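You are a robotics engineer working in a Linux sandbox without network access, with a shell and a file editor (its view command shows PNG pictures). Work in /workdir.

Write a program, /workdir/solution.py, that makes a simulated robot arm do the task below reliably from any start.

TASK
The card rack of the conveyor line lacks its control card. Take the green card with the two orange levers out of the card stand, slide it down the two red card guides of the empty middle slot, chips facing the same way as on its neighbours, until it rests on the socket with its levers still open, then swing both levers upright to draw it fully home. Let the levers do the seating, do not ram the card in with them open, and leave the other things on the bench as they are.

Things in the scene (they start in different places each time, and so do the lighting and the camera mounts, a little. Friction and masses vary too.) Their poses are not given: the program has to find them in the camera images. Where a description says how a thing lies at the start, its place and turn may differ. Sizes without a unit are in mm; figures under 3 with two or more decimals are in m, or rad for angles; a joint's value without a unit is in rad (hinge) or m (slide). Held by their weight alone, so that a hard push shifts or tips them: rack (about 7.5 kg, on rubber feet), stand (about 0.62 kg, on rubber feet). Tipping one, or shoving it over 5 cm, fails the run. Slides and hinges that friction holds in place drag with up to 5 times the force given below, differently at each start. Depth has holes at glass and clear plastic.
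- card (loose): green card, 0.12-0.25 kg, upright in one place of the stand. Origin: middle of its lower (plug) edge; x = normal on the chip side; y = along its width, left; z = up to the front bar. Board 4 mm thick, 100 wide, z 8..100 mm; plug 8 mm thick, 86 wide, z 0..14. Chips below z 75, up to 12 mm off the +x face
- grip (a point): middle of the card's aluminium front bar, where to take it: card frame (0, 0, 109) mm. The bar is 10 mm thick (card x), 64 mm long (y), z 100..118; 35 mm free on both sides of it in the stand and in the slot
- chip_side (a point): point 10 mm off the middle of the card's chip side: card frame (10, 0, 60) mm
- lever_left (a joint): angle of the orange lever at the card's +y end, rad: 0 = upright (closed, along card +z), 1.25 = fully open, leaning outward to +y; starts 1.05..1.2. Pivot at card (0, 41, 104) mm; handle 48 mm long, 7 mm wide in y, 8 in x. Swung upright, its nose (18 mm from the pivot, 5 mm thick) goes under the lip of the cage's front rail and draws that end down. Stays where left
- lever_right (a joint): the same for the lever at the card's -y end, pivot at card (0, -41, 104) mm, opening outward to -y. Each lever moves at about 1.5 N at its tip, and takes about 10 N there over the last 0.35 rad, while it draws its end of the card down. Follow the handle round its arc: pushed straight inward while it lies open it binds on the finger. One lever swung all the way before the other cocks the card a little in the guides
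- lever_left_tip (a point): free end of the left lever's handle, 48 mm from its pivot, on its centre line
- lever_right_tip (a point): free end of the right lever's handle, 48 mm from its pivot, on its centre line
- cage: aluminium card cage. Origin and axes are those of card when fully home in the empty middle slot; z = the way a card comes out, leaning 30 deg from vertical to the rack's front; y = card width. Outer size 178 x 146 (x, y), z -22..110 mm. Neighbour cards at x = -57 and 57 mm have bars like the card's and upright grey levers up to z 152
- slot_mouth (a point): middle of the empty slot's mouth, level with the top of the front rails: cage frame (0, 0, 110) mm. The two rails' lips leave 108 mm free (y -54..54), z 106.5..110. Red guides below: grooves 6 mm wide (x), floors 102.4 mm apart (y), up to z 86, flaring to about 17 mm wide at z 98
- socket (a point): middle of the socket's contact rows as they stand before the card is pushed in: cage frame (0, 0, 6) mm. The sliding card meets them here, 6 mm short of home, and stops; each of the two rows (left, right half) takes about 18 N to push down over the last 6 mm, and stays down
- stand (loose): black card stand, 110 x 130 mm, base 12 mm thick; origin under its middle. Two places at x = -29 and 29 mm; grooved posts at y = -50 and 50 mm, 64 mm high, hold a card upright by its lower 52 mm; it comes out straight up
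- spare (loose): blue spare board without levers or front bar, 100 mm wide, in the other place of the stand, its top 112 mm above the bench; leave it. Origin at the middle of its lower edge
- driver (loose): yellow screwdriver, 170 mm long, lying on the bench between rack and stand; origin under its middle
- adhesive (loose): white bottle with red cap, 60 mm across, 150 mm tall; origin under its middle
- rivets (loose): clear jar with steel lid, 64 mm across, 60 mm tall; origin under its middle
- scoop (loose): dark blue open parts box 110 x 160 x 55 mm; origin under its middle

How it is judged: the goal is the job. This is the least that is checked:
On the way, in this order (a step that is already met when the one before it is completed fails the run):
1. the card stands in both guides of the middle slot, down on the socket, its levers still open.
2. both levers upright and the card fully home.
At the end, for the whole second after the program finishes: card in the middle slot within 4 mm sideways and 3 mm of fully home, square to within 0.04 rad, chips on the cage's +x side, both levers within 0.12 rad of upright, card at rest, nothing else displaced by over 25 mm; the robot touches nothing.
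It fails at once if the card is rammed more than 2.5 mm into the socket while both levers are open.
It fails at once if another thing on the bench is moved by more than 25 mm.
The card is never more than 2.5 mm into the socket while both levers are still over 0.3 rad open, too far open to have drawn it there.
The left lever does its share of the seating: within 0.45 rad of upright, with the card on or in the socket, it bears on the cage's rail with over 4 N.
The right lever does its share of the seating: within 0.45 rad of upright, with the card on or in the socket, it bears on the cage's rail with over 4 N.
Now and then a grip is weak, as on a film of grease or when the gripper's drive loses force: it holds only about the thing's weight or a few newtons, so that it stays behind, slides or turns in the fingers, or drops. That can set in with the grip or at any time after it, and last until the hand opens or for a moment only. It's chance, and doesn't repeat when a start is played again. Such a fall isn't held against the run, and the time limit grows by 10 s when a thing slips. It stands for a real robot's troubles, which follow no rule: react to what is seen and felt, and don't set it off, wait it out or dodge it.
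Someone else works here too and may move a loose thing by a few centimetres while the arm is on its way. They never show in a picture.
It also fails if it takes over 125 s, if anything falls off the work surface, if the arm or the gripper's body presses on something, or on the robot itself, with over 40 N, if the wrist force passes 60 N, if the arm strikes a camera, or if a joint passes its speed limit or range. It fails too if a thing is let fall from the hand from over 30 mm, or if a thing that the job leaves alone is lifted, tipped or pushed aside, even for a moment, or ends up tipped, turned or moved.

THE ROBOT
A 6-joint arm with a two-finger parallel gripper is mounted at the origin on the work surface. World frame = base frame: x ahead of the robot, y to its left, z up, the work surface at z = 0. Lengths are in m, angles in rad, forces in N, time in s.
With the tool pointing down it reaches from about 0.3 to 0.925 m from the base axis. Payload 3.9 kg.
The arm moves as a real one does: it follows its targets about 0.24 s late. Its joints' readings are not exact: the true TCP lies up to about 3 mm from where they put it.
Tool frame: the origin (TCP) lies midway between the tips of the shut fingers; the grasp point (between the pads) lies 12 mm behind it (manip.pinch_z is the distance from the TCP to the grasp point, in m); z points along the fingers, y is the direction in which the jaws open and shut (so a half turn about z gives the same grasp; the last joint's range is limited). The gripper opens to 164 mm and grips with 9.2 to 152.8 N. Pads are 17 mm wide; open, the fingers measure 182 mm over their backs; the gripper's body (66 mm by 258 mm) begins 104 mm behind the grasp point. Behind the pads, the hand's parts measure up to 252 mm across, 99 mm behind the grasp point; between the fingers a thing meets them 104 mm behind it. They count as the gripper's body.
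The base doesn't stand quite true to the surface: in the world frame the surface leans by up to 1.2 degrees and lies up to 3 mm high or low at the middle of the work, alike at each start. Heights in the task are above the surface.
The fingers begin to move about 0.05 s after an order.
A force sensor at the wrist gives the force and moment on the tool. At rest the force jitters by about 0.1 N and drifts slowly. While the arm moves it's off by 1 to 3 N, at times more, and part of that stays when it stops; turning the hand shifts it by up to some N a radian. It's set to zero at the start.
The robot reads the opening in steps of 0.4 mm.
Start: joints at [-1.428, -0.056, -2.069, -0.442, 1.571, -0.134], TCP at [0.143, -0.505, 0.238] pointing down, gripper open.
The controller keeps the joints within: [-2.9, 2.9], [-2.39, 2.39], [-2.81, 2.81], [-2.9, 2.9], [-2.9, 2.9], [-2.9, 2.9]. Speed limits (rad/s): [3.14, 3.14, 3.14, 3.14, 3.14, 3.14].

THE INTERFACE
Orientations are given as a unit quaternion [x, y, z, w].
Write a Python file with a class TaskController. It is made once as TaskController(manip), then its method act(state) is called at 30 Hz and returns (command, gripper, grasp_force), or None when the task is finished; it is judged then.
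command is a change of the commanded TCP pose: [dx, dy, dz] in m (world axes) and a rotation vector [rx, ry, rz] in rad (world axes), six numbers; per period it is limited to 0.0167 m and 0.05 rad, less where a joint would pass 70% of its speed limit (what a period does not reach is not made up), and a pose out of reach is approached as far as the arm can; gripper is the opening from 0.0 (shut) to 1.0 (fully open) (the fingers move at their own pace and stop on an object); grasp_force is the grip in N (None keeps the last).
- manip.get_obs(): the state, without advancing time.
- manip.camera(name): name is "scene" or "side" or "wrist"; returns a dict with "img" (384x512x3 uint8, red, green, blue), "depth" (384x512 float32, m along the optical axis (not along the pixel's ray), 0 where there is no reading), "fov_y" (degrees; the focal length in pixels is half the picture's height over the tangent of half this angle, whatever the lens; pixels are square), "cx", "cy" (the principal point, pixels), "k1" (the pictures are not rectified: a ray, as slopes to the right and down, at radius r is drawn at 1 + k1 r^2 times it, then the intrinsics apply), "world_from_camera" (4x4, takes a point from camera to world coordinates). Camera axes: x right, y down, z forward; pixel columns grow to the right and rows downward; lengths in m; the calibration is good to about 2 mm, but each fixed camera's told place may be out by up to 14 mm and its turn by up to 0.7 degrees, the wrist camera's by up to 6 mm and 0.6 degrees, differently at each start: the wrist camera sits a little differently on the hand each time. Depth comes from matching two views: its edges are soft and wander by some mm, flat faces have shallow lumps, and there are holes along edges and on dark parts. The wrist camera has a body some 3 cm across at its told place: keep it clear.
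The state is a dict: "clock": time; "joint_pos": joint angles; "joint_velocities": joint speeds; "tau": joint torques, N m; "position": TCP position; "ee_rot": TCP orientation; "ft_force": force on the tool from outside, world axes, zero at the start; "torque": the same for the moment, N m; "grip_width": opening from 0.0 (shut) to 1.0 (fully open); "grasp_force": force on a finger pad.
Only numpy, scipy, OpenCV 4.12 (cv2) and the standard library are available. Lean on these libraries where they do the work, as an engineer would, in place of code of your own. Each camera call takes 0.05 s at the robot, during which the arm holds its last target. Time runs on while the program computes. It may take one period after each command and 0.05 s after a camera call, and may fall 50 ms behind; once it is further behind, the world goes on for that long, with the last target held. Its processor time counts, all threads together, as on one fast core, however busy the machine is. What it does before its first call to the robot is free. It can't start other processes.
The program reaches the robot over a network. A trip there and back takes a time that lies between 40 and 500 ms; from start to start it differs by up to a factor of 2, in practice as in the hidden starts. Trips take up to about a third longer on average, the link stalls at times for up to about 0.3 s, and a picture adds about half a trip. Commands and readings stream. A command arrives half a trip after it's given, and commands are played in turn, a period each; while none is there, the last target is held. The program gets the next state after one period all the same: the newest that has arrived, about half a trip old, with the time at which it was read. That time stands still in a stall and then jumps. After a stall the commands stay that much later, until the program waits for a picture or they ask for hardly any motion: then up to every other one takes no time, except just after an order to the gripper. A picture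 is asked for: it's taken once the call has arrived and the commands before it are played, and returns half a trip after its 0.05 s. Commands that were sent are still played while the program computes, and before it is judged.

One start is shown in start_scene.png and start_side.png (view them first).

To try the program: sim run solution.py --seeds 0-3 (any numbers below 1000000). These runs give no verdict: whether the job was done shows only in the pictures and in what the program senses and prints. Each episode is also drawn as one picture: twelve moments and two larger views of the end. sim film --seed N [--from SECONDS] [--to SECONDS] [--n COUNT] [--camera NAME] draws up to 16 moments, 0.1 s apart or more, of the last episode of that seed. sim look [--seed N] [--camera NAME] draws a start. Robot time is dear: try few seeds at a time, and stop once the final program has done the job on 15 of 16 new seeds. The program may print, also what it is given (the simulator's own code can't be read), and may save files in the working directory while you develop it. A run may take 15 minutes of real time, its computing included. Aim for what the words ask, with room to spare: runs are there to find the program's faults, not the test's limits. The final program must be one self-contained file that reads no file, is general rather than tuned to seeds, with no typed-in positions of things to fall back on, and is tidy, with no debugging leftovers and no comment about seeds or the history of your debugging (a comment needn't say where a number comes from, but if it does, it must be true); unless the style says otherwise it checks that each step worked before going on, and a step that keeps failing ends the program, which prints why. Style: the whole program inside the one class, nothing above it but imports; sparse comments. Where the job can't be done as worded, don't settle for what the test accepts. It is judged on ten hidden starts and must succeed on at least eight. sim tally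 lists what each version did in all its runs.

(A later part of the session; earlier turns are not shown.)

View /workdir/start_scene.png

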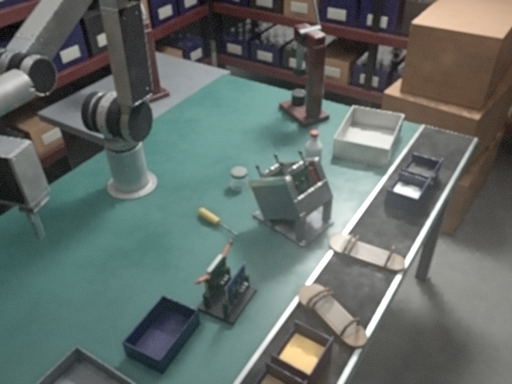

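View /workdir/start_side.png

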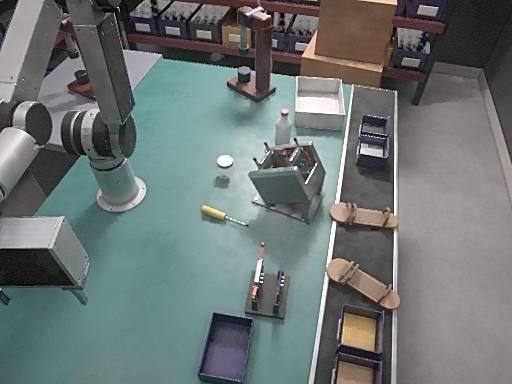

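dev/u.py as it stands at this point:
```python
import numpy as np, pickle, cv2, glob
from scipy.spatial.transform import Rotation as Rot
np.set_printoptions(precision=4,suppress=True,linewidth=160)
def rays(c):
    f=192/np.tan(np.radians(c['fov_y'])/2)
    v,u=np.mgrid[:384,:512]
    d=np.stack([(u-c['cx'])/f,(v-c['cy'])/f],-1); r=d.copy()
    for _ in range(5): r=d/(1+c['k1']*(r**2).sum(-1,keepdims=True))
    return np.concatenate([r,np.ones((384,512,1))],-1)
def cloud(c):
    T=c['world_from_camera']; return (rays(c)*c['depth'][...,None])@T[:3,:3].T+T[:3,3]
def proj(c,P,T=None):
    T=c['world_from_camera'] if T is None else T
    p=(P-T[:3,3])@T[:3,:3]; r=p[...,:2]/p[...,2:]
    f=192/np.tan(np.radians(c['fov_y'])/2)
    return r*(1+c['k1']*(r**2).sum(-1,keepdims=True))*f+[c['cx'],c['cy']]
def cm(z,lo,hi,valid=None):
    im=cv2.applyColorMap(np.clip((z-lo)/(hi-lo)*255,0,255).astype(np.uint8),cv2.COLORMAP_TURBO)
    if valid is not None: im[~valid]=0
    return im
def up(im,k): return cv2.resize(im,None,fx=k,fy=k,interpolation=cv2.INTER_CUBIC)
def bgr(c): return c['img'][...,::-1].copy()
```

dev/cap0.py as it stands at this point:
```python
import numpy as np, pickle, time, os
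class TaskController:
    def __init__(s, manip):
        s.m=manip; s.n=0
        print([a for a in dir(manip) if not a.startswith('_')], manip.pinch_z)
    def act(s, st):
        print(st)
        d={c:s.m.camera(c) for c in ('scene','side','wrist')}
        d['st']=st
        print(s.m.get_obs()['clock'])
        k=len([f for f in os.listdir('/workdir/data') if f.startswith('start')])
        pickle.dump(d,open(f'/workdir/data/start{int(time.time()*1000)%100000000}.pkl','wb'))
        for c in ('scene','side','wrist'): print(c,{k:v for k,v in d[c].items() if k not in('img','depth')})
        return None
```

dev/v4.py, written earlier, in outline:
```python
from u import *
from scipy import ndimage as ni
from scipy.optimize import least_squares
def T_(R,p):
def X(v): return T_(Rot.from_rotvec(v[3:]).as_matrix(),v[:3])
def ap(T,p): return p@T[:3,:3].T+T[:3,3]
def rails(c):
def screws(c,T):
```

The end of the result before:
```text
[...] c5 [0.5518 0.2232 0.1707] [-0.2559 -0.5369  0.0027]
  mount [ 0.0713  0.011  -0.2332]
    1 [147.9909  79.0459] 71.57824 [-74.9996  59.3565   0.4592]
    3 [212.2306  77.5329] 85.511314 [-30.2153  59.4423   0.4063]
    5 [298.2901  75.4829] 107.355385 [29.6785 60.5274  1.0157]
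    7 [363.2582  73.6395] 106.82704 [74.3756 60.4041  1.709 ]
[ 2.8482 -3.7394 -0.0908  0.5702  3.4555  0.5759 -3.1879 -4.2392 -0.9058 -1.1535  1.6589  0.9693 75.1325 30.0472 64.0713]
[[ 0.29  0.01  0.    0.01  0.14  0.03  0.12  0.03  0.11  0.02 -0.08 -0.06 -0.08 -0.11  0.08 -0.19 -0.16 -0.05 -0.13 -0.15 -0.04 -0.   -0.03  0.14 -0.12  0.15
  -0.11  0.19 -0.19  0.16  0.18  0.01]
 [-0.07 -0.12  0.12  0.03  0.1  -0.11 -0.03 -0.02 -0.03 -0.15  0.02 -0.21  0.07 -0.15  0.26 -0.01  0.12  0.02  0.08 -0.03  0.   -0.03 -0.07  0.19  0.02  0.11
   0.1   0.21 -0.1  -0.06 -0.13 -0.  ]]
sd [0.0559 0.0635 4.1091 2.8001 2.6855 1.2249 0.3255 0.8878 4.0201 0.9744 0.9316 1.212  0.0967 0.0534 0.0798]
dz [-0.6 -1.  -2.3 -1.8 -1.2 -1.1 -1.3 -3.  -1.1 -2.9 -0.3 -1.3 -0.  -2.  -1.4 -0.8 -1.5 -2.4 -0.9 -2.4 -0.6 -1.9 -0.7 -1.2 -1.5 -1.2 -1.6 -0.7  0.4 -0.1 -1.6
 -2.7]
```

```bash
cd /workdir/dev; cat > kin.py <<'E'
from u import *
from scipy.optimize import least_squares
L=[]
for f in sorted(glob.glob('/workdir/data/w*')): L+=pickle.load(open(f,'rb'))['log']
q=np.array([l[0]['joint_pos'] for l in L])[::5];p=np.array([l[0]['position'] for l in L])[::5];R=Rot.from_quat([l[0]['ee_rot'] for l in L][::5])
def fk(v,q,s):
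    r=Rot.identity(len(q));x=np.zeros((len(q),3))
    offs=[[0,0,v[0]],[v[7],v[1],0],[0,0,v[2]],[v[8],0,v[3]],[v[4],0,v[9]],[0,0,0]]
    for i,a in enumerate(s):
        x=x+r.apply(offs[i]); r=r*Rot.from_rotvec(q[:,i:i+1]*np.array(a))
    return x+r.apply([v[5],v[6],v[10]]),r
import itertools
best=[]
for s2,s3,s4,s5,s6,a5,a6 in itertools.product([1,-1],[1,-1],[1,-1],[1,-1],[1,-1],[0,2],[0,1,2]):
    e=np.eye(3); s=[e[2],s2*e[1],s3*e[1],s4*e[1],s5*e[a5],s6*e[a6]]
    r=fk(np.zeros(11),q,s)[1]; d=r.inv()*R; best.append(((d*d[0].inv()).magnitude().mean(),s,d[0].as_matrix()))
best.sort(key=lambda t:t[0]); print(best[0],best[1][0])
s=best[0][1]
def res(v):
    r=Rot.identity(len(q));x=np.zeros((len(q),3))
    for i,a in enumerate(s):
        x=x+r.apply(v[3*i:3*i+3]); r=r*Rot.from_rotvec(q[:,i:i+1]*np.array(a))
    return np.r_[(x+r.apply(v[18:])-p).ravel(),v*1e-3]
o=least_squares(res,np.zeros(21)); print(o.x.reshape(-1,3),abs(o.fun).max())
pickle.dump((s,o.x,best[0][2]),open('kin.pkl','wb'))
d=pickle.load(open(f,'rb'))['log']
t=np.array([l[0]['clock'] for l in d]); print(np.diff(t)[:200].round(3))
E
python3 kin.py
cat > v5.py <<'E'
from u import *
for f in sorted(glob.glob('/workdir/data/start*')):
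    d=pickle.load(open(f,'rb'))
    for n in('scene','side'):
        c=d[n];P=cloud(c);h=cv2.cvtColor(c['img'],cv2.COLOR_RGB2HSV)
        m=(h[...,0]>=5)&(h[...,0]<=18)&(h[...,1]>80)&(h[...,2]>110)
        k,L,st,ce=cv2.connectedComponentsWithStats(m.astype('u1'))
        for i in range(1,k):
            q=P[(L==i)&(c['depth']>0)]
            if len(q) and .3<q[:,0].mean()<.72 and abs(q[:,1].mean())<.4 and st[i,4]>3: print(n,st[i,4],len(q),np.median(q,0),np.percentile(q[:,2],[10,90]),np.median(h[L==i],0))
    print()
E
python3 v5.py
```

```text
(np.float64(5.6716250316648745e-16), [array([0., 0., 1.]), array([0., 1., 0.]), array([-0., -1., -0.]), array([0., 1., 0.]), array([0., 0., 1.]), array([-0., -1., -0.])], array([[ 0., -1., -0.],
       [-0.,  0., -1.],
       [ 1.,  0., -0.]])) 0.24296344911541637
[[ 0.      0.      0.1368]
 [ 0.      0.0176  0.1368]
 [ 0.      0.0176  0.423 ]
 [-0.      0.0176  0.3556]
 [-0.      0.0176  0.1113]
 [-0.     -0.1526  0.1113]
 [ 0.     -0.1526  0.    ]] 0.00042297985076768534
[1.292 0.033 0.092 0.033 0.033 0.033 0.033 0.033 0.033 0.033 0.033 0.017 0.008 0.033 0.033 0.067 0.033 0.025 0.033 0.033 0.042 0.033 0.033 0.008 0.025 0.033
 0.033 0.075 0.025 0.025 0.033 0.033 0.05  0.033 0.033 0.033 0.033 0.033 0.033 0.033 0.033 0.033 0.033 0.033 0.033 0.033 0.033 0.033 0.033 0.033 0.033 0.042
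 0.033 0.033 0.    0.033 0.033 0.033 0.058 0.033 0.    0.025 0.033 0.05  0.033 0.033 0.042 0.033 0.033 0.05  0.033 0.033 0.033 0.033 0.017 0.033 0.033 0.042
 0.033 0.033 0.042 0.033 0.033 0.033 0.033 0.033 0.033 0.033 0.025 0.033 0.033 0.05  0.033 0.033 0.    0.033 0.033 0.025 0.    0.033 0.033 0.108 0.008 0.
 0.    0.    0.    0.167 0.05  0.033 0.033 0.033 0.033 0.042 0.033 0.033 0.025 0.017 0.033 0.033 0.033 0.033 0.033 0.017 0.033 0.033 0.067 0.033 0.033 0.033
 0.033 0.033 0.033 0.033 0.033 0.033 0.025 0.033 0.033 0.033 0.025 0.033 0.05  0.033 0.033 0.025 0.033 0.033 0.017 0.008 0.033 0.033 0.042 0.033 0.033 0.083
 0.017 0.033 0.033 0.05  0.033 0.033 0.033 0.033 0.033 0.008 0.033 0.033 0.042 0.033 0.033 0.025 0.033 0.033 0.033 0.033 0.033 0.05  0.033 0.025 0.033 0.033
 0.05  0.033 0.542 0.033 0.033 0.033 0.033 0.025 0.033 0.033 0.05  0.033 0.033 0.025 0.033 0.033 0.033 0.033]

scene 7 5 [0.4939 0.1132 0.1081] [0.1058 0.1118] [  9.  90. 131.]
side 4 4 [0.4971 0.0984 0.1123] [0.1105 0.1136] [  9.   92.5 154. ]

scene 41 23 [ 0.6492 -0.2021  0.1217] [0.1134 0.1252] [  9.  89. 163.]
side 14 10 [ 0.6771 -0.1975  0.1144] [0.0871 0.1191] [  7.   87.5 165.5]

side 5 5 [ 0.5001 -0.2041  0.1075] [0.0987 0.1125] [  7.  96. 129.]
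```

```bash
cd /workdir/dev; cat > ik.py <<'E'
from u import *
from scipy.optimize import least_squares
s,v,Rt=pickle.load(open('kin.pkl','rb'))
def fk(q):
    r=Rot.identity();x=np.zeros(3)
    for i,a in enumerate(s): x=x+r.apply(v[3*i:3*i+3]); r=r*Rot.from_rotvec(q[i]*a)
    return x+r.apply(v[18:]),r*Rot.from_matrix(Rt)
def ik(p,R):
    def res(q):
        x,r=fk(q); return np.r_[x-p,(r*R.inv()).as_rotvec()*.3]
    o=least_squares(res,[np.arctan2(p[1],p[0]),0,-2.2,-1,1.57,0]); return o.x.round(2),round(o.cost,6)
if __name__=='__main__':
  for m in([.44,.07],[.44,-.15],[.48,.2],[.62,.25]):
    for yaw in(-.35,.35):
        C=Rot.from_euler('z',yaw)*Rot.from_euler('y',-.5236)
        for h,tx,ty in((0,0,0),(.11,0,0),(.16,0,0),(.01,.35,0),(.01,-.35,0),(.1,0,.4),(.1,0,-.2)):
            print(m,yaw,h,tx,ty,ik(np.r_[m,.17]+C.apply([0,0,h]),C*Rot.from_euler('xy',[tx,ty])*Rot.from_euler('x',np.pi)))
E
python3 ik.py
```

```text
[0.44, 0.07] -0.35 0 0 0 (array([ 0.17,  0.19, -2.86, -1.94,  1.32,  0.46]), np.float64(0.0))
[0.44, 0.07] -0.35 0.11 0 0 (array([ 0.27, -0.56, -2.72, -1.03,  1.28,  0.56]), np.float64(0.0))
[0.44, 0.07] -0.35 0.16 0 0 (array([ 0.33, -0.74, -2.61, -0.72,  1.25,  0.61]), np.float64(0.0))
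[0.44, 0.07] -0.35 0.01 0.35 0 (array([-0.18,  1.56, -3.23, -3.8 ,  1.83,  0.15]), np.float64(0.0))
[0.44, 0.07] -0.35 0.01 -0.35 0 (array([ 0.4 , -0.04, -2.61, -1.13,  0.96,  0.8 ]), np.float64(0.0))
[0.44, 0.07] -0.35 0.1 0 0.4 (array([ 0.08, -0.47, -2.37, -0.44,  1.52,  0.43]), np.float64(0.0))
[0.44, 0.07] -0.35 0.1 0 -0.2 (array([ 0.38, -0.2 , -2.92, -1.74,  1.11,  0.59]), np.float64(0.0))
[0.44, 0.07] 0.35 0 0 0 (array([-0.18,  0.17, -2.92, -1.99,  1.83, -0.47]), np.float64(0.0))
[0.44, 0.07] 0.35 0.11 0 0 (array([-0.3 , -0.77, -2.75, -0.84,  1.88, -0.58]), np.float64(0.0))
[0.44, 0.07] 0.35 0.16 0 0 (array([-0.37, -0.97, -2.62, -0.49,  1.91, -0.65]), np.float64(0.0))
[0.44, 0.07] 0.35 0.01 0.35 0 (array([-0.44, -0.24, -2.72, -1.02,  2.18, -0.85]), np.float64(0.0))
[0.44, 0.07] 0.35 0.01 -0.35 0 (array([ 0.17,  0.5 , -2.95, -2.45,  1.31, -0.16]), np.float64(0.0))
[0.44, 0.07] 0.35 0.1 0 0.4 (array([-0.09, -0.51, -2.39, -0.42,  1.62, -0.43]), np.float64(0.0))
[0.44, 0.07] 0.35 0.1 0 -0.2 (array([-0.43, -0.66, -2.97, -1.3 ,  2.06, -0.64]), np.float64(0.0))
[0.44, -0.15] -0.35 0 0 0 (array([-0.54,  0.28, -2.88, -2.1 ,  1.67, -0.17]), np.float64(0.0))
[0.44, -0.15] -0.35 0.11 0 0 (array([-0.59, -0.6 , -2.78, -1.11,  1.69, -0.21]), np.float64(0.0))
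[0.44, -0.15] -0.35 0.16 0 0 (array([-0.61, -0.85, -2.67, -0.76,  1.7 , -0.23]), np.float64(0.0))
[0.44, -0.15] -0.35 0.01 0.35 0 (array([-0.86, -0.03, -2.82, -1.51,  2.13, -0.52]), np.float64(0.0))
[0.44, -0.15] -0.35 0.01 -0.35 0 (array([-0.21,  0.28, -2.82, -2.  ,  1.15,  0.13]), np.float64(0.0))
[0.44, -0.15] -0.35 0.1 0 0.4 (array([-0.51, -0.45, -2.37, -0.47,  1.59, -0.16]), np.float64(0.0))
[0.44, -0.15] -0.35 0.1 0 -0.2 (array([-0.64,  0.84, -3.22, -3.19,  1.76, -0.22]), np.float64(0.0))
[0.44, -0.15] 0.35 0 0 0 (array([-0.8 , -0.08, -2.72, -1.31,  2.04, -1.09]), np.float64(0.0))
[0.44, -0.15] 0.35 0.11 0 0 (array([-0.95, -0.56, -2.53, -0.54,  2.07, -1.26]), np.float64(0.0))
[0.44, -0.15] 0.35 0.16 0 0 (array([-1.03, -0.66, -2.4 , -0.28,  2.08, -1.35]), np.float64(0.0))
[0.44, -0.15] 0.35 0.01 0.35 0 (array([-0.88, -0.12, -2.36, -0.47,  2.16, -1.39]), np.float64(0.0))
[0.44, -0.15] 0.35 0.01 -0.35 0 (array([-0.62,  0.56, -2.97, -2.55,  1.77, -0.82]), np.float64(0.0))
[0.44, -0.15] 0.35 0.1 0 0.4 (array([-0.64, -0.4 , -2.31, -0.41,  1.67, -0.99]), np.float64(0.0))
[0.44, -0.15] 0.35 0.1 0 -0.2 (array([-1.09, -0.58, -2.64, -0.61,  2.29, -1.39]), np.float64(0.0))
[0.48, 0.2] -0.35 0 0 0 (array([ 0.48,  0.21, -2.59, -1.6 ,  1.19,  0.75]), np.float64(0.0))
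[0.48, 0.2] -0.35 0.11 0 0 (array([ 0.58, -0.23, -2.5 , -1.03,  1.16,  0.86]), np.float64(0.0))
[0.48, 0.2] -0.35 0.16 0 0 (array([ 0.63, -0.37, -2.41, -0.79,  1.14,  0.92]), np.float64(0.0))
[0.48, 0.2] -0.35 0.01 0.35 0 (array([ 0.26,  0.47, -2.78, -2.3 ,  1.58,  0.52]), np.float64(0.0))
[0.48, 0.2] -0.35 0.01 -0.35 0 (array([ 0.61,  0.11, -2.29, -0.82,  0.95,  1.06]), np.float64(0.0))
[0.48, 0.2] -0.35 0.1 0 0.4 (array([ 0.37, -0.22, -2.22, -0.52,  1.49,  0.72]), np.float64(0.0))
[0.48, 0.2] -0.35 0.1 0 -0.2 (array([ 0.68, -0.05, -2.64, -1.45,  0.97,  0.89]), np.float64(0.0))
[0.48, 0.2] 0.35 0 0 0 (array([ 0.22,  0.3 , -2.72, -1.98,  1.64, -0.11]), np.float64(0.0))
[0.48, 0.2] 0.35 0.11 0 0 (array([ 0.2 , -0.33, -2.7 , -1.32,  1.65, -0.13]), np.float64(0.0))
[0.48, 0.2] 0.35 0.16 0 0 (array([ 0.18, -0.57, -2.63, -1.01,  1.65, -0.14]), np.float64(0.0))
[0.48, 0.2] 0.35 0.01 0.35 0 (array([-0.05,  0.15, -2.7 , -1.64,  2.09, -0.4 ]), np.float64(0.0))
[0.48, 0.2] 0.35 0.01 -0.35 0 (array([ 0.5 ,  0.31, -2.67, -1.87,  1.15,  0.14]), np.float64(0.0))
[0.48, 0.2] 0.35 0.1 0 0.4 (array([ 0.24, -0.28, -2.28, -0.55,  1.58, -0.11]), np.float64(0.0))
[0.48, 0.2] 0.35 0.1 0 -0.2 (array([ 0.17,  0.13, -2.91, -2.18,  1.69, -0.13]), np.float64(0.0))
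[0.62, 0.25] -0.35 0 0 0 (array([ 0.44,  0.43, -2.19, -1.43,  1.21,  0.72]), np.float64(0.0))
[0.62, 0.25] -0.35 0.11 0 0 (array([ 0.52,  0.14, -2.18, -1.1 ,  1.18,  0.79]), np.float64(0.0))
[0.62, 0.25] -0.35 0.16 0 0 (array([ 0.55,  0.02, -2.14, -0.94,  1.17,  0.83]), np.float64(0.0))
[0.62, 0.25] -0.35 0.01 0.35 0 (array([ 0.28,  0.52, -2.36, -1.93,  1.57,  0.54]), np.float64(0.0))
[0.62, 0.25] -0.35 0.01 -0.35 0 (array([ 0.55,  0.4 , -1.92, -0.78,  0.95,  0.99]), np.float64(0.0))
[0.62, 0.25] -0.35 0.1 0 0.4 (array([ 0.36,  0.14, -1.88, -0.54,  1.49,  0.71]), np.float64(0.0))
[0.62, 0.25] -0.35 0.1 0 -0.2 (array([ 0.58,  0.28, -2.29, -1.48,  1.01,  0.79]), np.float64(0.0))
[0.62, 0.25] 0.35 0 0 0 (array([ 0.26,  0.45, -2.31, -1.71,  1.62, -0.08]), np.float64(0.0))
[0.62, 0.25] 0.35 0.11 0 0 (array([ 0.25,  0.09, -2.37, -1.41,  1.62, -0.09]), np.float64(0.0))
[0.62, 0.25] 0.35 0.16 0 0 (array([ 0.24, -0.07, -2.36, -1.24,  1.63, -0.1 ]), np.float64(0.0))
[0.62, 0.25] 0.35 0.01 0.35 0 (array([ 0.06,  0.41, -2.3 , -1.55,  2.05, -0.28]), np.float64(0.0))
[0.62, 0.25] 0.35 0.01 -0.35 0 (array([ 0.46,  0.47, -2.26, -1.65,  1.17,  0.1 ]), np.float64(0.0))
[0.62, 0.25] 0.35 0.1 0 0.4 (array([ 0.27,  0.09, -1.95, -0.6 ,  1.58, -0.08]), np.float64(0.0))
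[0.62, 0.25] 0.35 0.1 0 -0.2 (array([ 0.23,  0.31, -2.51, -1.97,  1.65, -0.09]), np.float64(0.0))
```

```bash
cd /workdir; cat > dev/cap0.py <<'E'
import pickle, time
class TaskController:
    def __init__(s, manip): s.m=manip
    def act(s, st):
        d={c:s.m.camera(c) for c in ('scene','side')}
        pickle.dump(d,open(f'/workdir/data/start{int(time.time()*1000)%100000000}.pkl','wb'))
        return None
E
sim run dev/cap0.py --seeds 4-19 | grep -c ran; cd dev; cat > v6.py <<'E'
from u import *
from scipy import ndimage as ni
tiles=[]
for f in sorted(glob.glob('/workdir/data/start*')):
    d=pickle.load(open(f,'rb')); pts=[]
    for n in('scene','side'):
        c=d[n];P=cloud(c);ok=(c['depth']>0)&(P[...,0]>.3)&(np.hypot(P[...,0],P[...,1])<.85)
        p=P[ok]; k=abs(p[:,2])<.04
        for t in(.015,.008,.005):
            A=np.c_[p[:,:2],np.ones(len(p))];w=np.linalg.lstsq(A[k],p[k,2],rcond=None)[0];k=abs(p[:,2]-A@w)<t
        p[:,2]-=A@w; pts.append(p)
    p=np.vstack(pts); p=p[(p[:,2]>.075)&(p[:,2]<.3)]
    ij=((p[:,:2]+1)/.01).astype(int);G=np.zeros((200,200));np.add.at(G,tuple(ij.T),1)
    L,n=ni.label(G>=2,np.ones((3,3))); l=L[tuple(ij.T)]
    print(f[-12:])
    for i in range(1,n+1):
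        q=p[l==i]
        if len(q)>60:
            r=cv2.minAreaRect(q[:,:2].astype('f4')*1000)
            print('  ',len(q),np.round(r[0]),np.round(r[1]),round((r[2]+45)%90-45),np.percentile(q[:,2],98).round(3))
    tiles.append(bgr(d['side'])[70:370,130:400])
cv2.imwrite('/workdir/pics/a.png',np.vstack([np.hstack(tiles[i:i+5]) for i in range(0,20,5)]))
E
python3 v6.py
```

View /workdir/pics/a.png

```text
16
13320515.pkl
   1338 [343. 707.] [83. 82.] 14 0.296
   8800 [ 484. -142.] [247. 185.] 2 0.208
   1046 [517. 154.] [135. 103.] -32 0.126
   421 [578. 427.] [68. 73.] 30 0.144
13320626.pkl
   1341 [345. 700.] [69. 79.] 19 0.297
   825 [489. 162.] [134.  84.] -22 0.126
   9702 [ 585. -221.] [227. 181.] 16 0.209
   454 [670. 433.] [73. 56.] -2 0.144
13320785.pkl
   1370 [341. 715.] [94. 82.] -22 0.296
   6030 [576. 237.] [196. 268.] -16 0.204
   101 [575. 392.] [73. 39.] -2 0.149
   699 [ 632. -137.] [104. 154.] 1 0.122
13321078.pkl
   1328 [341. 701.] [70. 85.] 13 0.295
   6608 [514.  67.] [185. 231.] -18 0.206
   344 [ 482. -155.] [ 27. 152.] 21 0.126
   135 [ 538. -130.] [15. 94.] 20 0.099
   468 [593. 440.] [59. 74.] 7 0.143
13788172.pkl
   1311 [334. 699.] [64. 84.] 19 0.295
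   7376 [495. -43.] [190. 227.] -7 0.206
   354 [501. 438.] [55. 69.] 8 0.142
   138 [600. 270.] [17. 98.] 8 0.128
   77 [657. 295.] [14. 82.] 8 0.096
13788173.pkl
   1356 [343. 706.] [84. 86.] 16 0.295
   6629 [482. 120.] [202. 237.] -8 0.206
   945 [ 528. -196.] [188.  91.] -1 0.125
   456 [608. 479.] [84. 72.] 43 0.145
13788282.pkl
   1360 [337. 713.] [73. 91.] 19 0.296
   7611 [463. -39.] [190. 247.] -9 0.206
   193 [447. 175.] [ 19. 130.] 14 0.123
   116 [505. 188.] [ 21. 106.] 16 0.102
   398 [535. 410.] [55. 81.] 9 0.145
13788293.pkl
   1294 [337. 702.] [74. 71.] 42 0.296
   8217 [ 505. -114.] [231. 172.] 3 0.209
   69 [507. 272.] [12. 89.] 18 0.093
   181 [568. 283.] [ 27. 126.] 11 0.122
   493 [619. 464.] [ 60. 133.] 17 0.148
13790850.pkl
   1215 [336. 706.] [78. 65.] 41 0.297
   8802 [ 551. -120.] [237. 183.] 11 0.208
   456 [598. 434.] [61. 74.] 19 0.147
   160 [590. 118.] [ 20. 112.] 4 0.103
   312 [649. 115.] [126.  22.] -4 0.128
13790948.pkl
   1339 [347. 697.] [69. 86.] 15 0.296
   5746 [472. 233.] [236. 196.] 12 0.205
   550 [ 571. -164.] [ 34. 183.] 1 0.128
   451 [588. 394.] [69. 67.] 3 0.146
   273 [ 632. -174.] [106.  31.] -4 0.101
13791278.pkl
   1412 [346. 715.] [73. 94.] 20 0.296
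   5796 [551. 282.] [231. 188.] 7 0.203
   420 [ 500. -107.] [ 32. 176.] 10 0.125
   190 [ 561. -106.] [ 22. 114.] 11 0.099
   64 [571. 450.] [58. 58.] 17 0.158
13791329.pkl
   1327 [334. 713.] [126.  60.] -7 0.296
   1270 [ 429. -263.] [141. 100.] -13 0.126
   6567 [562. 121.] [191. 233.] -16 0.206
   426 [524. 403.] [ 68. 123.] 18 0.144
13793640.pkl
   1389 [342. 706.] [72. 81.] 33 0.295
   8197 [ 450. -109.] [175. 244.] -7 0.207
   453 [505. 220.] [143.  60.] -12 0.125
   262 [571. 205.] [109.  46.] -14 0.103
   414 [592. 469.] [55. 84.] 16 0.146
13793661.pkl
   1292 [335. 703.] [79. 86.] 30 0.296
   9242 [ 562. -175.] [179. 243.] -14 0.208
   458 [530. 208.] [116.  58.] -35 0.124
   304 [585. 201.] [115.  39.] -19 0.101
   418 [621. 392.] [75. 62.] 0 0.145
13794176.pkl
   1301 [332. 709.] [67. 96.] 22 0.296
   10130 [ 568. -249.] [242. 202.] 13 0.208
   720 [488. 102.] [126. 101.] -4 0.123
   442 [563. 444.] [110.  55.] -3 0.145
13794417.pkl
   1375 [347. 707.] [63. 85.] 22 0.296
   5384 [545. 319.] [184. 245.] -17 0.203
   348 [ 604. -157.] [34. 96.] 8 0.102
   562 [ 656. -149.] [175.  31.] -4 0.124
   410 [664. 441.] [ 54. 111.] 22 0.145
13796281.pkl
   1363 [338. 708.] [62. 84.] 26 0.296
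   7205 [533.  43.] [249. 179.] 4 0.207
   428 [ 546. -156.] [ 28. 170.] 19 0.128
   452 [568. 472.] [ 59. 107.] 11 0.145
   161 [ 608. -143.] [ 17. 100.] 18 0.097
13796715.pkl
   1403 [344. 712.] [69. 94.] 21 0.296
   9380 [ 541. -153.] [206. 253.] -4 0.21
   425 [526. 428.] [61. 72.] 13 0.146
   361 [601. 203.] [ 46. 169.] 44 0.127
   198 [653. 214.] [ 41. 102.] 39 0.101
13797142.pkl
   1504 [348. 710.] [ 83. 103.] 16 0.297
   6651 [560. 142.] [198. 247.] -9 0.204
   267 [ 511. -219.] [22. 98.] 6 0.102
   434 [548. 437.] [61. 87.] 20 0.145
   477 [ 567. -206.] [ 29. 166.] 5 0.122
13797175.pkl
   1298 [335. 709.] [78. 76.] -28 0.295
   8723 [ 545. -128.] [192. 242.] -16 0.209
   434 [530. 408.] [55. 86.] -40 0.147
   119 [613. 121.] [94. 39.] 0 0.101
   291 [673. 116.] [117.  45.] 0 0.123
```

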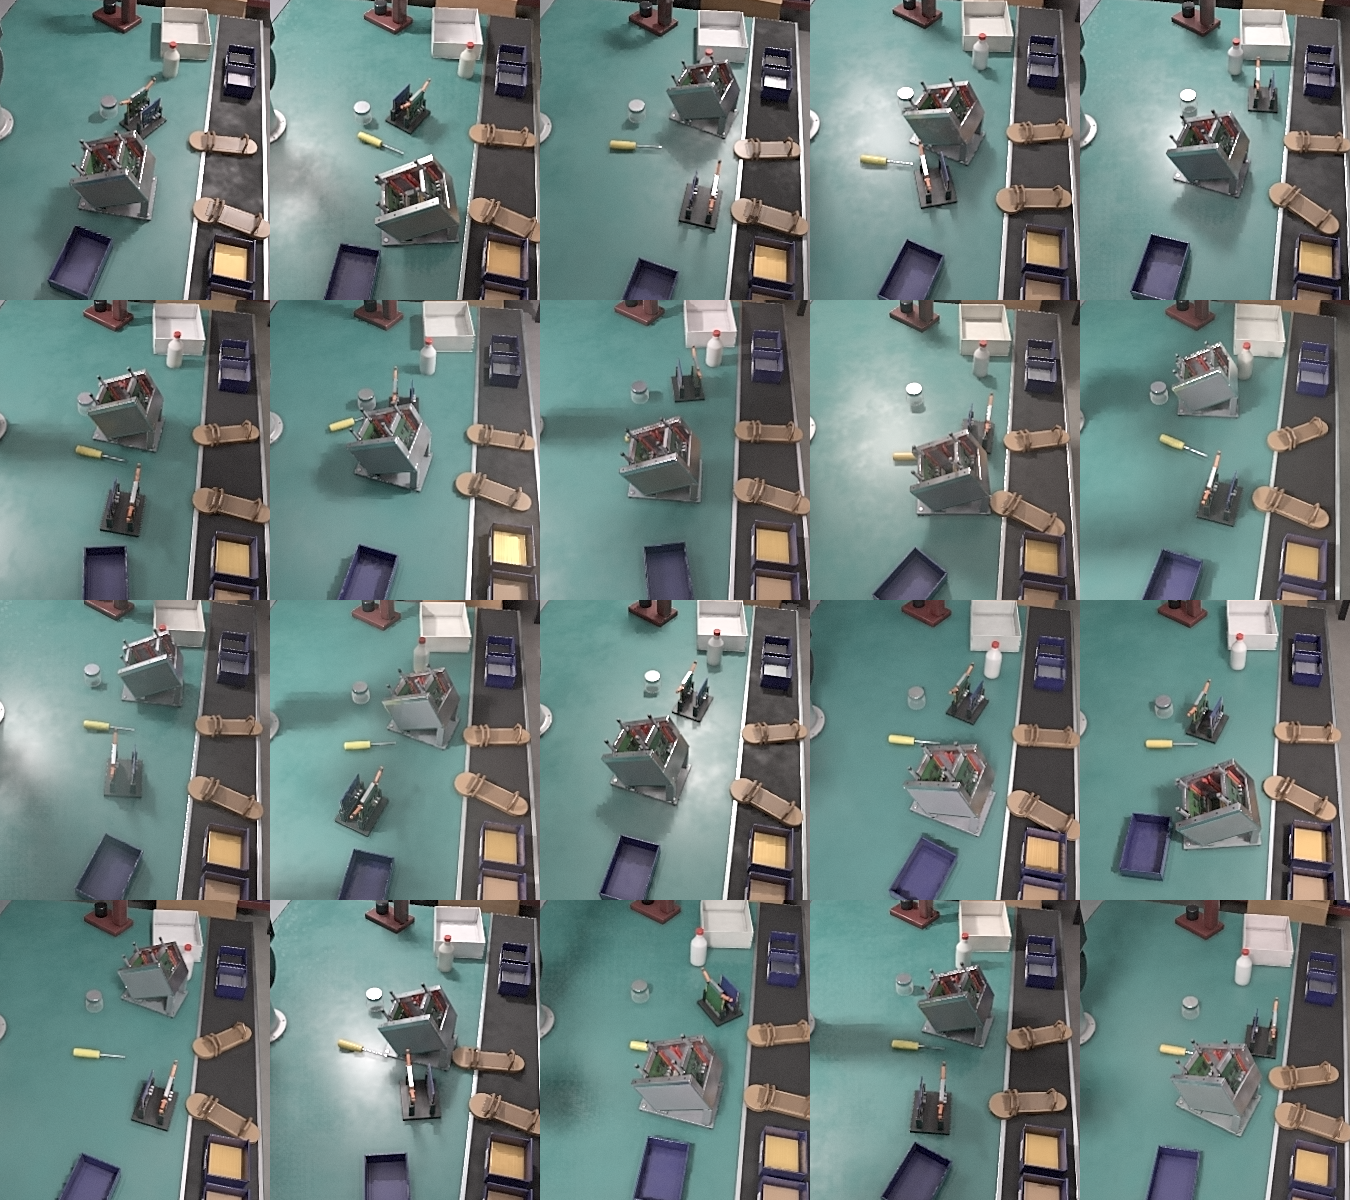

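```bash
cd /workdir/dev; cat > ik2.py <<'E'
from u import *
L=[]
for f in sorted(glob.glob('/workdir/data/w*')): L+=pickle.load(open(f,'rb'))['log']
def ik(p,R):
    z=R[:,2];W=p-.3052*z
    q1=np.arctan2(W[1],W[0])-np.arcsin(.0704/np.hypot(W[0],W[1]))
    n=np.array([-np.sin(q1),np.cos(q1),0]);r=np.array([n[1],-n[0],0])
    d=np.cross(z,n);d/=np.linalg.norm(d)
    e=W-.2226*d-[0,0,.2736];a,b=e@r,e[2]
    q3=-np.arccos(np.clip((a*a+b*b-.423**2-.3556**2)/(2*.423*.3556),-1,1))
    q2=np.arctan2(a,b)+np.arctan2(.3556*np.sin(q3),.423+.3556*np.cos(q3))
    q4=np.arctan2(d@r,d[2])-q2+q3
    return np.array([q1,q2,q3,q4,np.arccos(-z@n),np.arctan2(-d@R[:,1],d@R[:,0]),a,b])
if __name__=='__main__':
  for l in L[::200]:
    st=l[0];print(ik(st['position'],Rot.from_quat(st['ee_rot']).as_matrix())[:6]-st['joint_pos'])
  for m,yaw in(([.433,-.052],-.16),([.42,-.12],-.12),([.455,-.155],.04),([.465,-.056],-.12),([.452,.107],-.14),([.42,.04],.1),([.41,-.04],-.1)):
    C=Rot.from_euler('z',yaw)*Rot.from_euler('y',-.5236);print(m)
    for h in(0,.11):
        print(np.array([ik(np.r_[m,.172]+C.apply([0,0,h]),(C*Rot.from_euler('x',tx+np.pi)).as_matrix())[2] for tx in np.arange(-.8,.81,.1)]).round(2))
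    for tx in(-.6,.6):print(ik(np.r_[m,.172],(C*Rot.from_euler('x',tx+np.pi)).as_matrix()))
E
python3 ik2.py
```

```text
[-0.0003  0.0003 -0.0003 -0.0006 -0.     -0.0003]
[-0.0003  0.0002 -0.0004 -0.0006 -0.     -0.0003]
[-0.0003  0.0002 -0.0003 -0.0003  0.0001 -0.0004]
[-0.0003  0.0004 -0.0001 -0.0004  0.0001 -0.0003]
[-0.0003  0.0001 -0.0004 -0.0005  0.     -0.0003]
[-0.0003  0.0001 -0.0004 -0.0005  0.     -0.0003]
[-0.0004  0.0006 -0.0002 -0.0009  0.0002 -0.0004]
[0.433, -0.052]
[-2.67 -2.73 -2.78 -2.83 -2.87 -2.9  -2.93 -2.95 -2.96 -2.96 -2.94 -2.91 -2.86 -2.81 -2.73 -2.65 -2.56]
[-2.55 -2.62 -2.68 -2.73 -2.76 -2.79 -2.8  -2.8  -2.79 -2.77 -2.73 -2.69 -2.63 -2.57 -2.5  -2.42 -2.35]
[ 0.1951  0.2295 -2.7846 -1.7039  0.8327  0.4192  0.1414  0.0592]
[-0.8278 -0.2176 -2.7347 -0.9105  2.3447 -0.8478  0.1166  0.1245]
[0.42, -0.12]
[-2.83 -2.86 -2.9  -2.93 -2.95 -2.97 -2.98 -2.97 -2.95 -2.91 -2.86 -2.8  -2.73 -2.65 -2.56 -2.47 -2.36]
[-2.79 -2.82 -2.85 -2.86 -2.86 -2.85 -2.83 -2.8  -2.75 -2.7  -2.64 -2.57 -2.5  -2.42 -2.34 -2.26 -2.18]
[-0.0134  0.5749 -2.8967 -2.3564  0.9206  0.116   0.1148  0.0186]
[-0.9704 -0.2066 -2.5615 -0.5745  2.3222 -1.0987  0.165   0.1629]
[0.455, -0.155]
[-2.77 -2.81 -2.83 -2.86 -2.87 -2.87 -2.86 -2.83 -2.79 -2.74 -2.68 -2.6  -2.52 -2.42 -2.32 -2.22 -2.1 ]
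[-2.91 -2.92 -2.91 -2.89 -2.87 -2.83 -2.78 -2.72 -2.66 -2.59 -2.51 -2.43 -2.34 -2.25 -2.15 -2.06 -1.96]
[-0.1824  0.7778 -2.8345 -2.6769  1.0931 -0.2168  0.1356 -0.0156]
[-0.9292 -0.0212 -2.3239 -0.4181  2.2913 -1.2537  0.2555  0.1853]
[0.465, -0.056]
[-2.64 -2.69 -2.73 -2.77 -2.8  -2.83 -2.85 -2.86 -2.87 -2.86 -2.85 -2.82 -2.78 -2.73 -2.66 -2.58 -2.49]
[-2.58 -2.64 -2.69 -2.72 -2.75 -2.77 -2.78 -2.78 -2.76 -2.74 -2.71 -2.67 -2.62 -2.55 -2.48 -2.4  -2.32]
[ 0.1617  0.3294 -2.7307 -1.8125  0.8538  0.3251  0.1658  0.0458]
[-0.7708 -0.0844 -2.6627 -0.9883  2.3451 -0.8241  0.1542  0.1208]
[0.452, 0.107]
[-2.27 -2.38 -2.47 -2.55 -2.62 -2.68 -2.74 -2.79 -2.84 -2.87 -2.91 -2.94 -2.95 -2.96 -2.96 -2.94 -2.9 ]
[-2.13 -2.24 -2.33 -2.42 -2.5  -2.57 -2.63 -2.69 -2.73 -2.77 -2.8  -2.82 -2.83 -2.83 -2.8  -2.76 -2.71]
[ 0.5448  0.0725 -2.47   -0.9193  0.7977  0.8715  0.2312  0.1282]
[-0.3824  0.4355 -2.958  -2.1779  2.2747 -0.2761  0.0898  0.0391]
[0.42, 0.04]
[-2.74 -2.8  -2.85 -2.89 -2.93 -2.96 -2.99 -3.01 -3.01 -2.99 -2.96 -2.91 -2.85 -2.78 -2.71 -2.62 -2.52]
[-2.6  -2.67 -2.73 -2.77 -2.8  -2.82 -2.82 -2.81 -2.79 -2.75 -2.71 -2.65 -2.59 -2.52 -2.45 -2.38 -2.3 ]
[ 0.4142  0.2745 -2.8489 -1.8486  0.8439  0.3663  0.1211  0.0516]
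[-0.639  -0.2929 -2.705  -0.7364  2.3396 -0.9469  0.1149  0.1399]
[0.41, -0.04]
[-2.75 -2.81 -2.87 -2.91 -2.96 -2.99 -3.02 -3.04 -3.04 -3.02 -2.98 -2.93 -2.87 -2.8  -2.72 -2.63 -2.53]
[-2.59 -2.67 -2.72 -2.77 -2.8  -2.82 -2.82 -2.81 -2.79 -2.75 -2.7  -2.65 -2.58 -2.52 -2.45 -2.38 -2.3 ]
[ 0.2331  0.2436 -2.867  -1.8195  0.8385  0.3907  0.1131  0.0551]
[-0.8522 -0.3435 -2.7164 -0.6845  2.3382 -0.9651  0.1047  0.1427]
```

```bash
cd /workdir/dev; cat > v7.py <<'E'
from u import *
from v4 import X,ap,inv,T_
mounts=[np.array([4.1233,-1.6702,-0.6246,2.2112,-1.3633,8.3201])/1e3,np.array([-3.1879,-4.2392,-0.9058,-1.1535,1.6589,0.9693])/1e3]
out=[]
for f,mt in zip(sorted(glob.glob('/workdir/data/w*')),mounts):
    d=pickle.load(open(f,'rb')); D={t:c for t,c,st in d['pics']}
    F=None;row=[];row2=[]
    for t in('s1','s2','s3','s4'):
        c=D[t];c['world_from_camera']=c['world_from_camera']@X(mt);P=cloud(c);ok=c['depth']>.25
        p=P[ok];k=abs(p[:,2])<.03
        for th in(.012,.006,.003,.003):
            A=np.c_[p[:,:2],np.ones(len(p))];w=np.linalg.lstsq(A[k],p[k,2],rcond=None)[0];k=abs(p[:,2]-A@w)<th
        h=p[:,2]-A@w; col=bgr(c)[ok]
        if F is None:
            q=p[h>.119];r=cv2.minAreaRect(q[:,:2].astype('f4')*1000);a=np.radians((r[2]+45)%90-45);o=np.array(r[0])/1e3
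            n=np.r_[-w[:2],1];n/=np.linalg.norm(n);y=np.cross(n,[np.cos(a),np.sin(a),0]);y/=np.linalg.norm(y)
            F=T_(np.c_[np.cross(y,n),y,n],np.r_[o,o@w[:2]+w[2]+.13]-n*.118)
        print(t,w[:2],np.r_[F[:2,3],1]@w,np.std(h[k]))
        q=ap(inv(F),p)*1e3
        im=np.full((260,800,3),255,'u1')
        for z in(100,104,118):cv2.line(im,(0,(140-z)*4),(800,(140-z)*4),(255,200,200))
        for y in(-41,-32,32,41):cv2.line(im,(400+4*y,0),(400+4*y,260),(255,200,200))
        for a,b in zip(q,col):
            if abs(a[0])<3:cv2.circle(im,(int(400+4*a[1]),int((140-a[2])*4)),1,(b*.8).tolist(),-1)
        g=np.stack(np.meshgrid(np.arange(-100,100,.25),np.arange(-16,16,.25)),-1)
        u=proj(c,ap(F,np.dstack([g[...,1],g[...,0],g[...,0]*0+118])/1e3)).astype('f4')
        row.append(np.vstack([im,cv2.remap(bgr(c),u,None,cv2.INTER_CUBIC)]))
    out.append(np.vstack(row))
cv2.imwrite('/workdir/pics/a.png',np.hstack(out))
E
python3 v7.py
```

View /workdir/pics/a.png

```text
s1 [ 0.0096 -0.0073] -0.0019128732612230656 0.0010246810297518119
s2 [ 0.009  -0.0075] -0.002364278634676446 0.0008604856588853111
s3 [ 0.011  -0.0076] -0.0025390317471537536 0.0010899209477734058
s4 [ 0.0093 -0.0077] -0.0014309119172340916 0.0009478154233409506
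s1 [ 0.0038 -0.0055] -0.002218010562984825 0.0011419039321667402
s2 [ 0.0045 -0.0059] -0.0027211576743260456 0.0010377645302980679
s3 [ 0.0053 -0.0061] -0.0022993082835395255 0.0011205182493562536
s4 [ 0.0026 -0.0061] -0.002544882244024443 0.0010805165087283356
```

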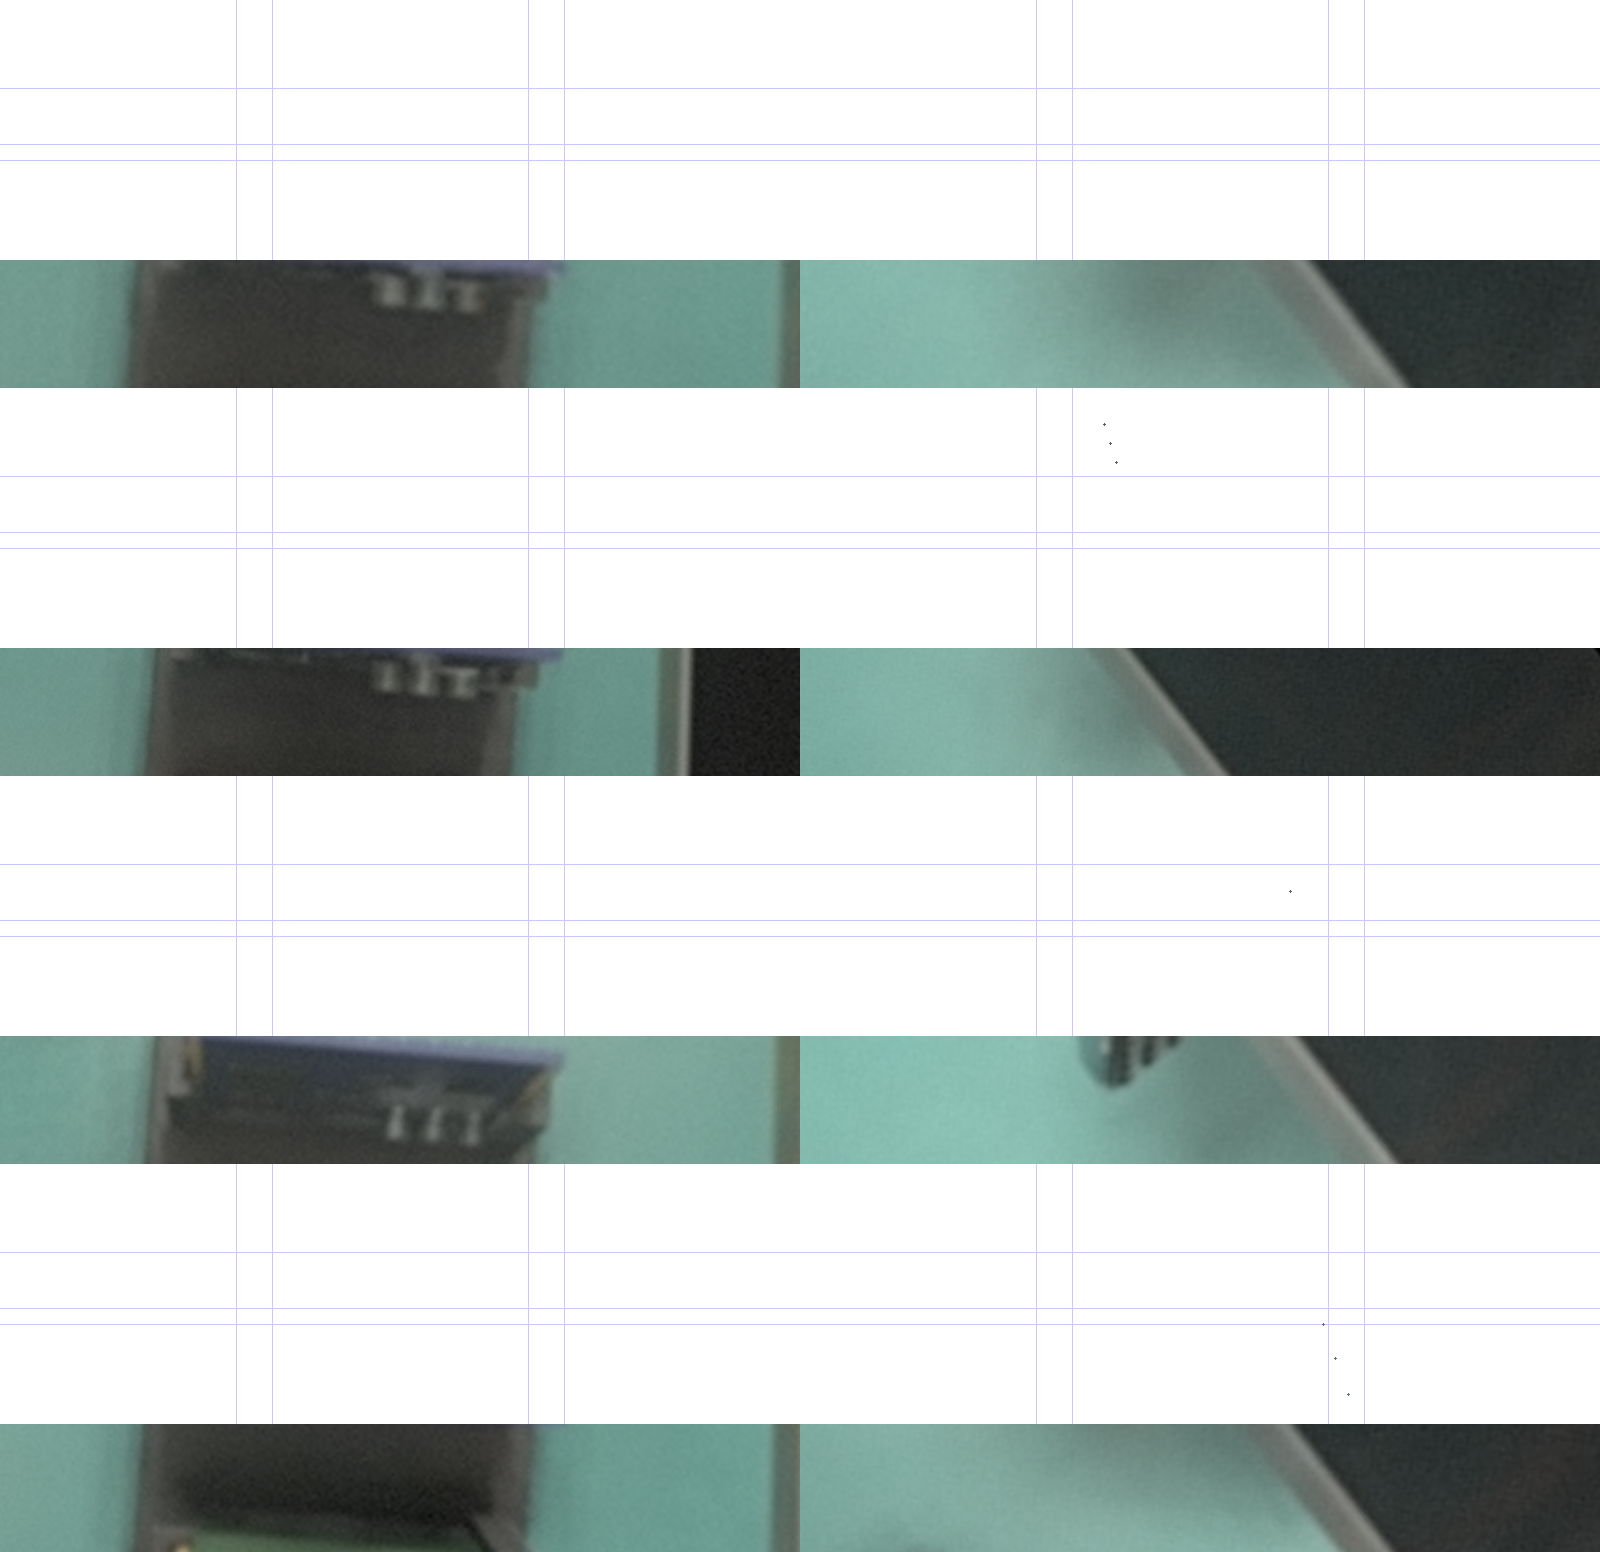

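```bash
cd /workdir/dev; python3 - <<'E'
s=open('v7.py').read()
s=s.replace("q=p[h>.119];","from scipy import ndimage as ni;M=np.zeros(ok.shape,bool);M[ok]=h>.105;L,_=ni.label(ni.binary_dilation(M,iterations=2));q=P[M&(L==np.bincount(L[M]).argmax())];")
open('v7.py','w').write(s)
E
python3 v7.py
```

View /workdir/pics/a.png

```text
s1 [ 0.0096 -0.0073] -0.0014460174035999178 0.0010246810297518119
s2 [ 0.009  -0.0075] -0.0019130560623240502 0.0008604856588853111
s3 [ 0.011  -0.0076] -0.002017711354673703 0.0010899209477734058
s4 [ 0.0093 -0.0077] -0.0009685260817090908 0.0009478154233409506
s1 [ 0.0038 -0.0055] -0.0013583988712941165 0.0011419039321667402
s2 [ 0.0045 -0.0059] -0.0017743775577631184 0.0010377645302980679
s3 [ 0.0053 -0.0061] -0.0012845328294164978 0.0011205182493562536
s4 [ 0.0026 -0.0061] -0.001693982759358447 0.0010805165087283356
```

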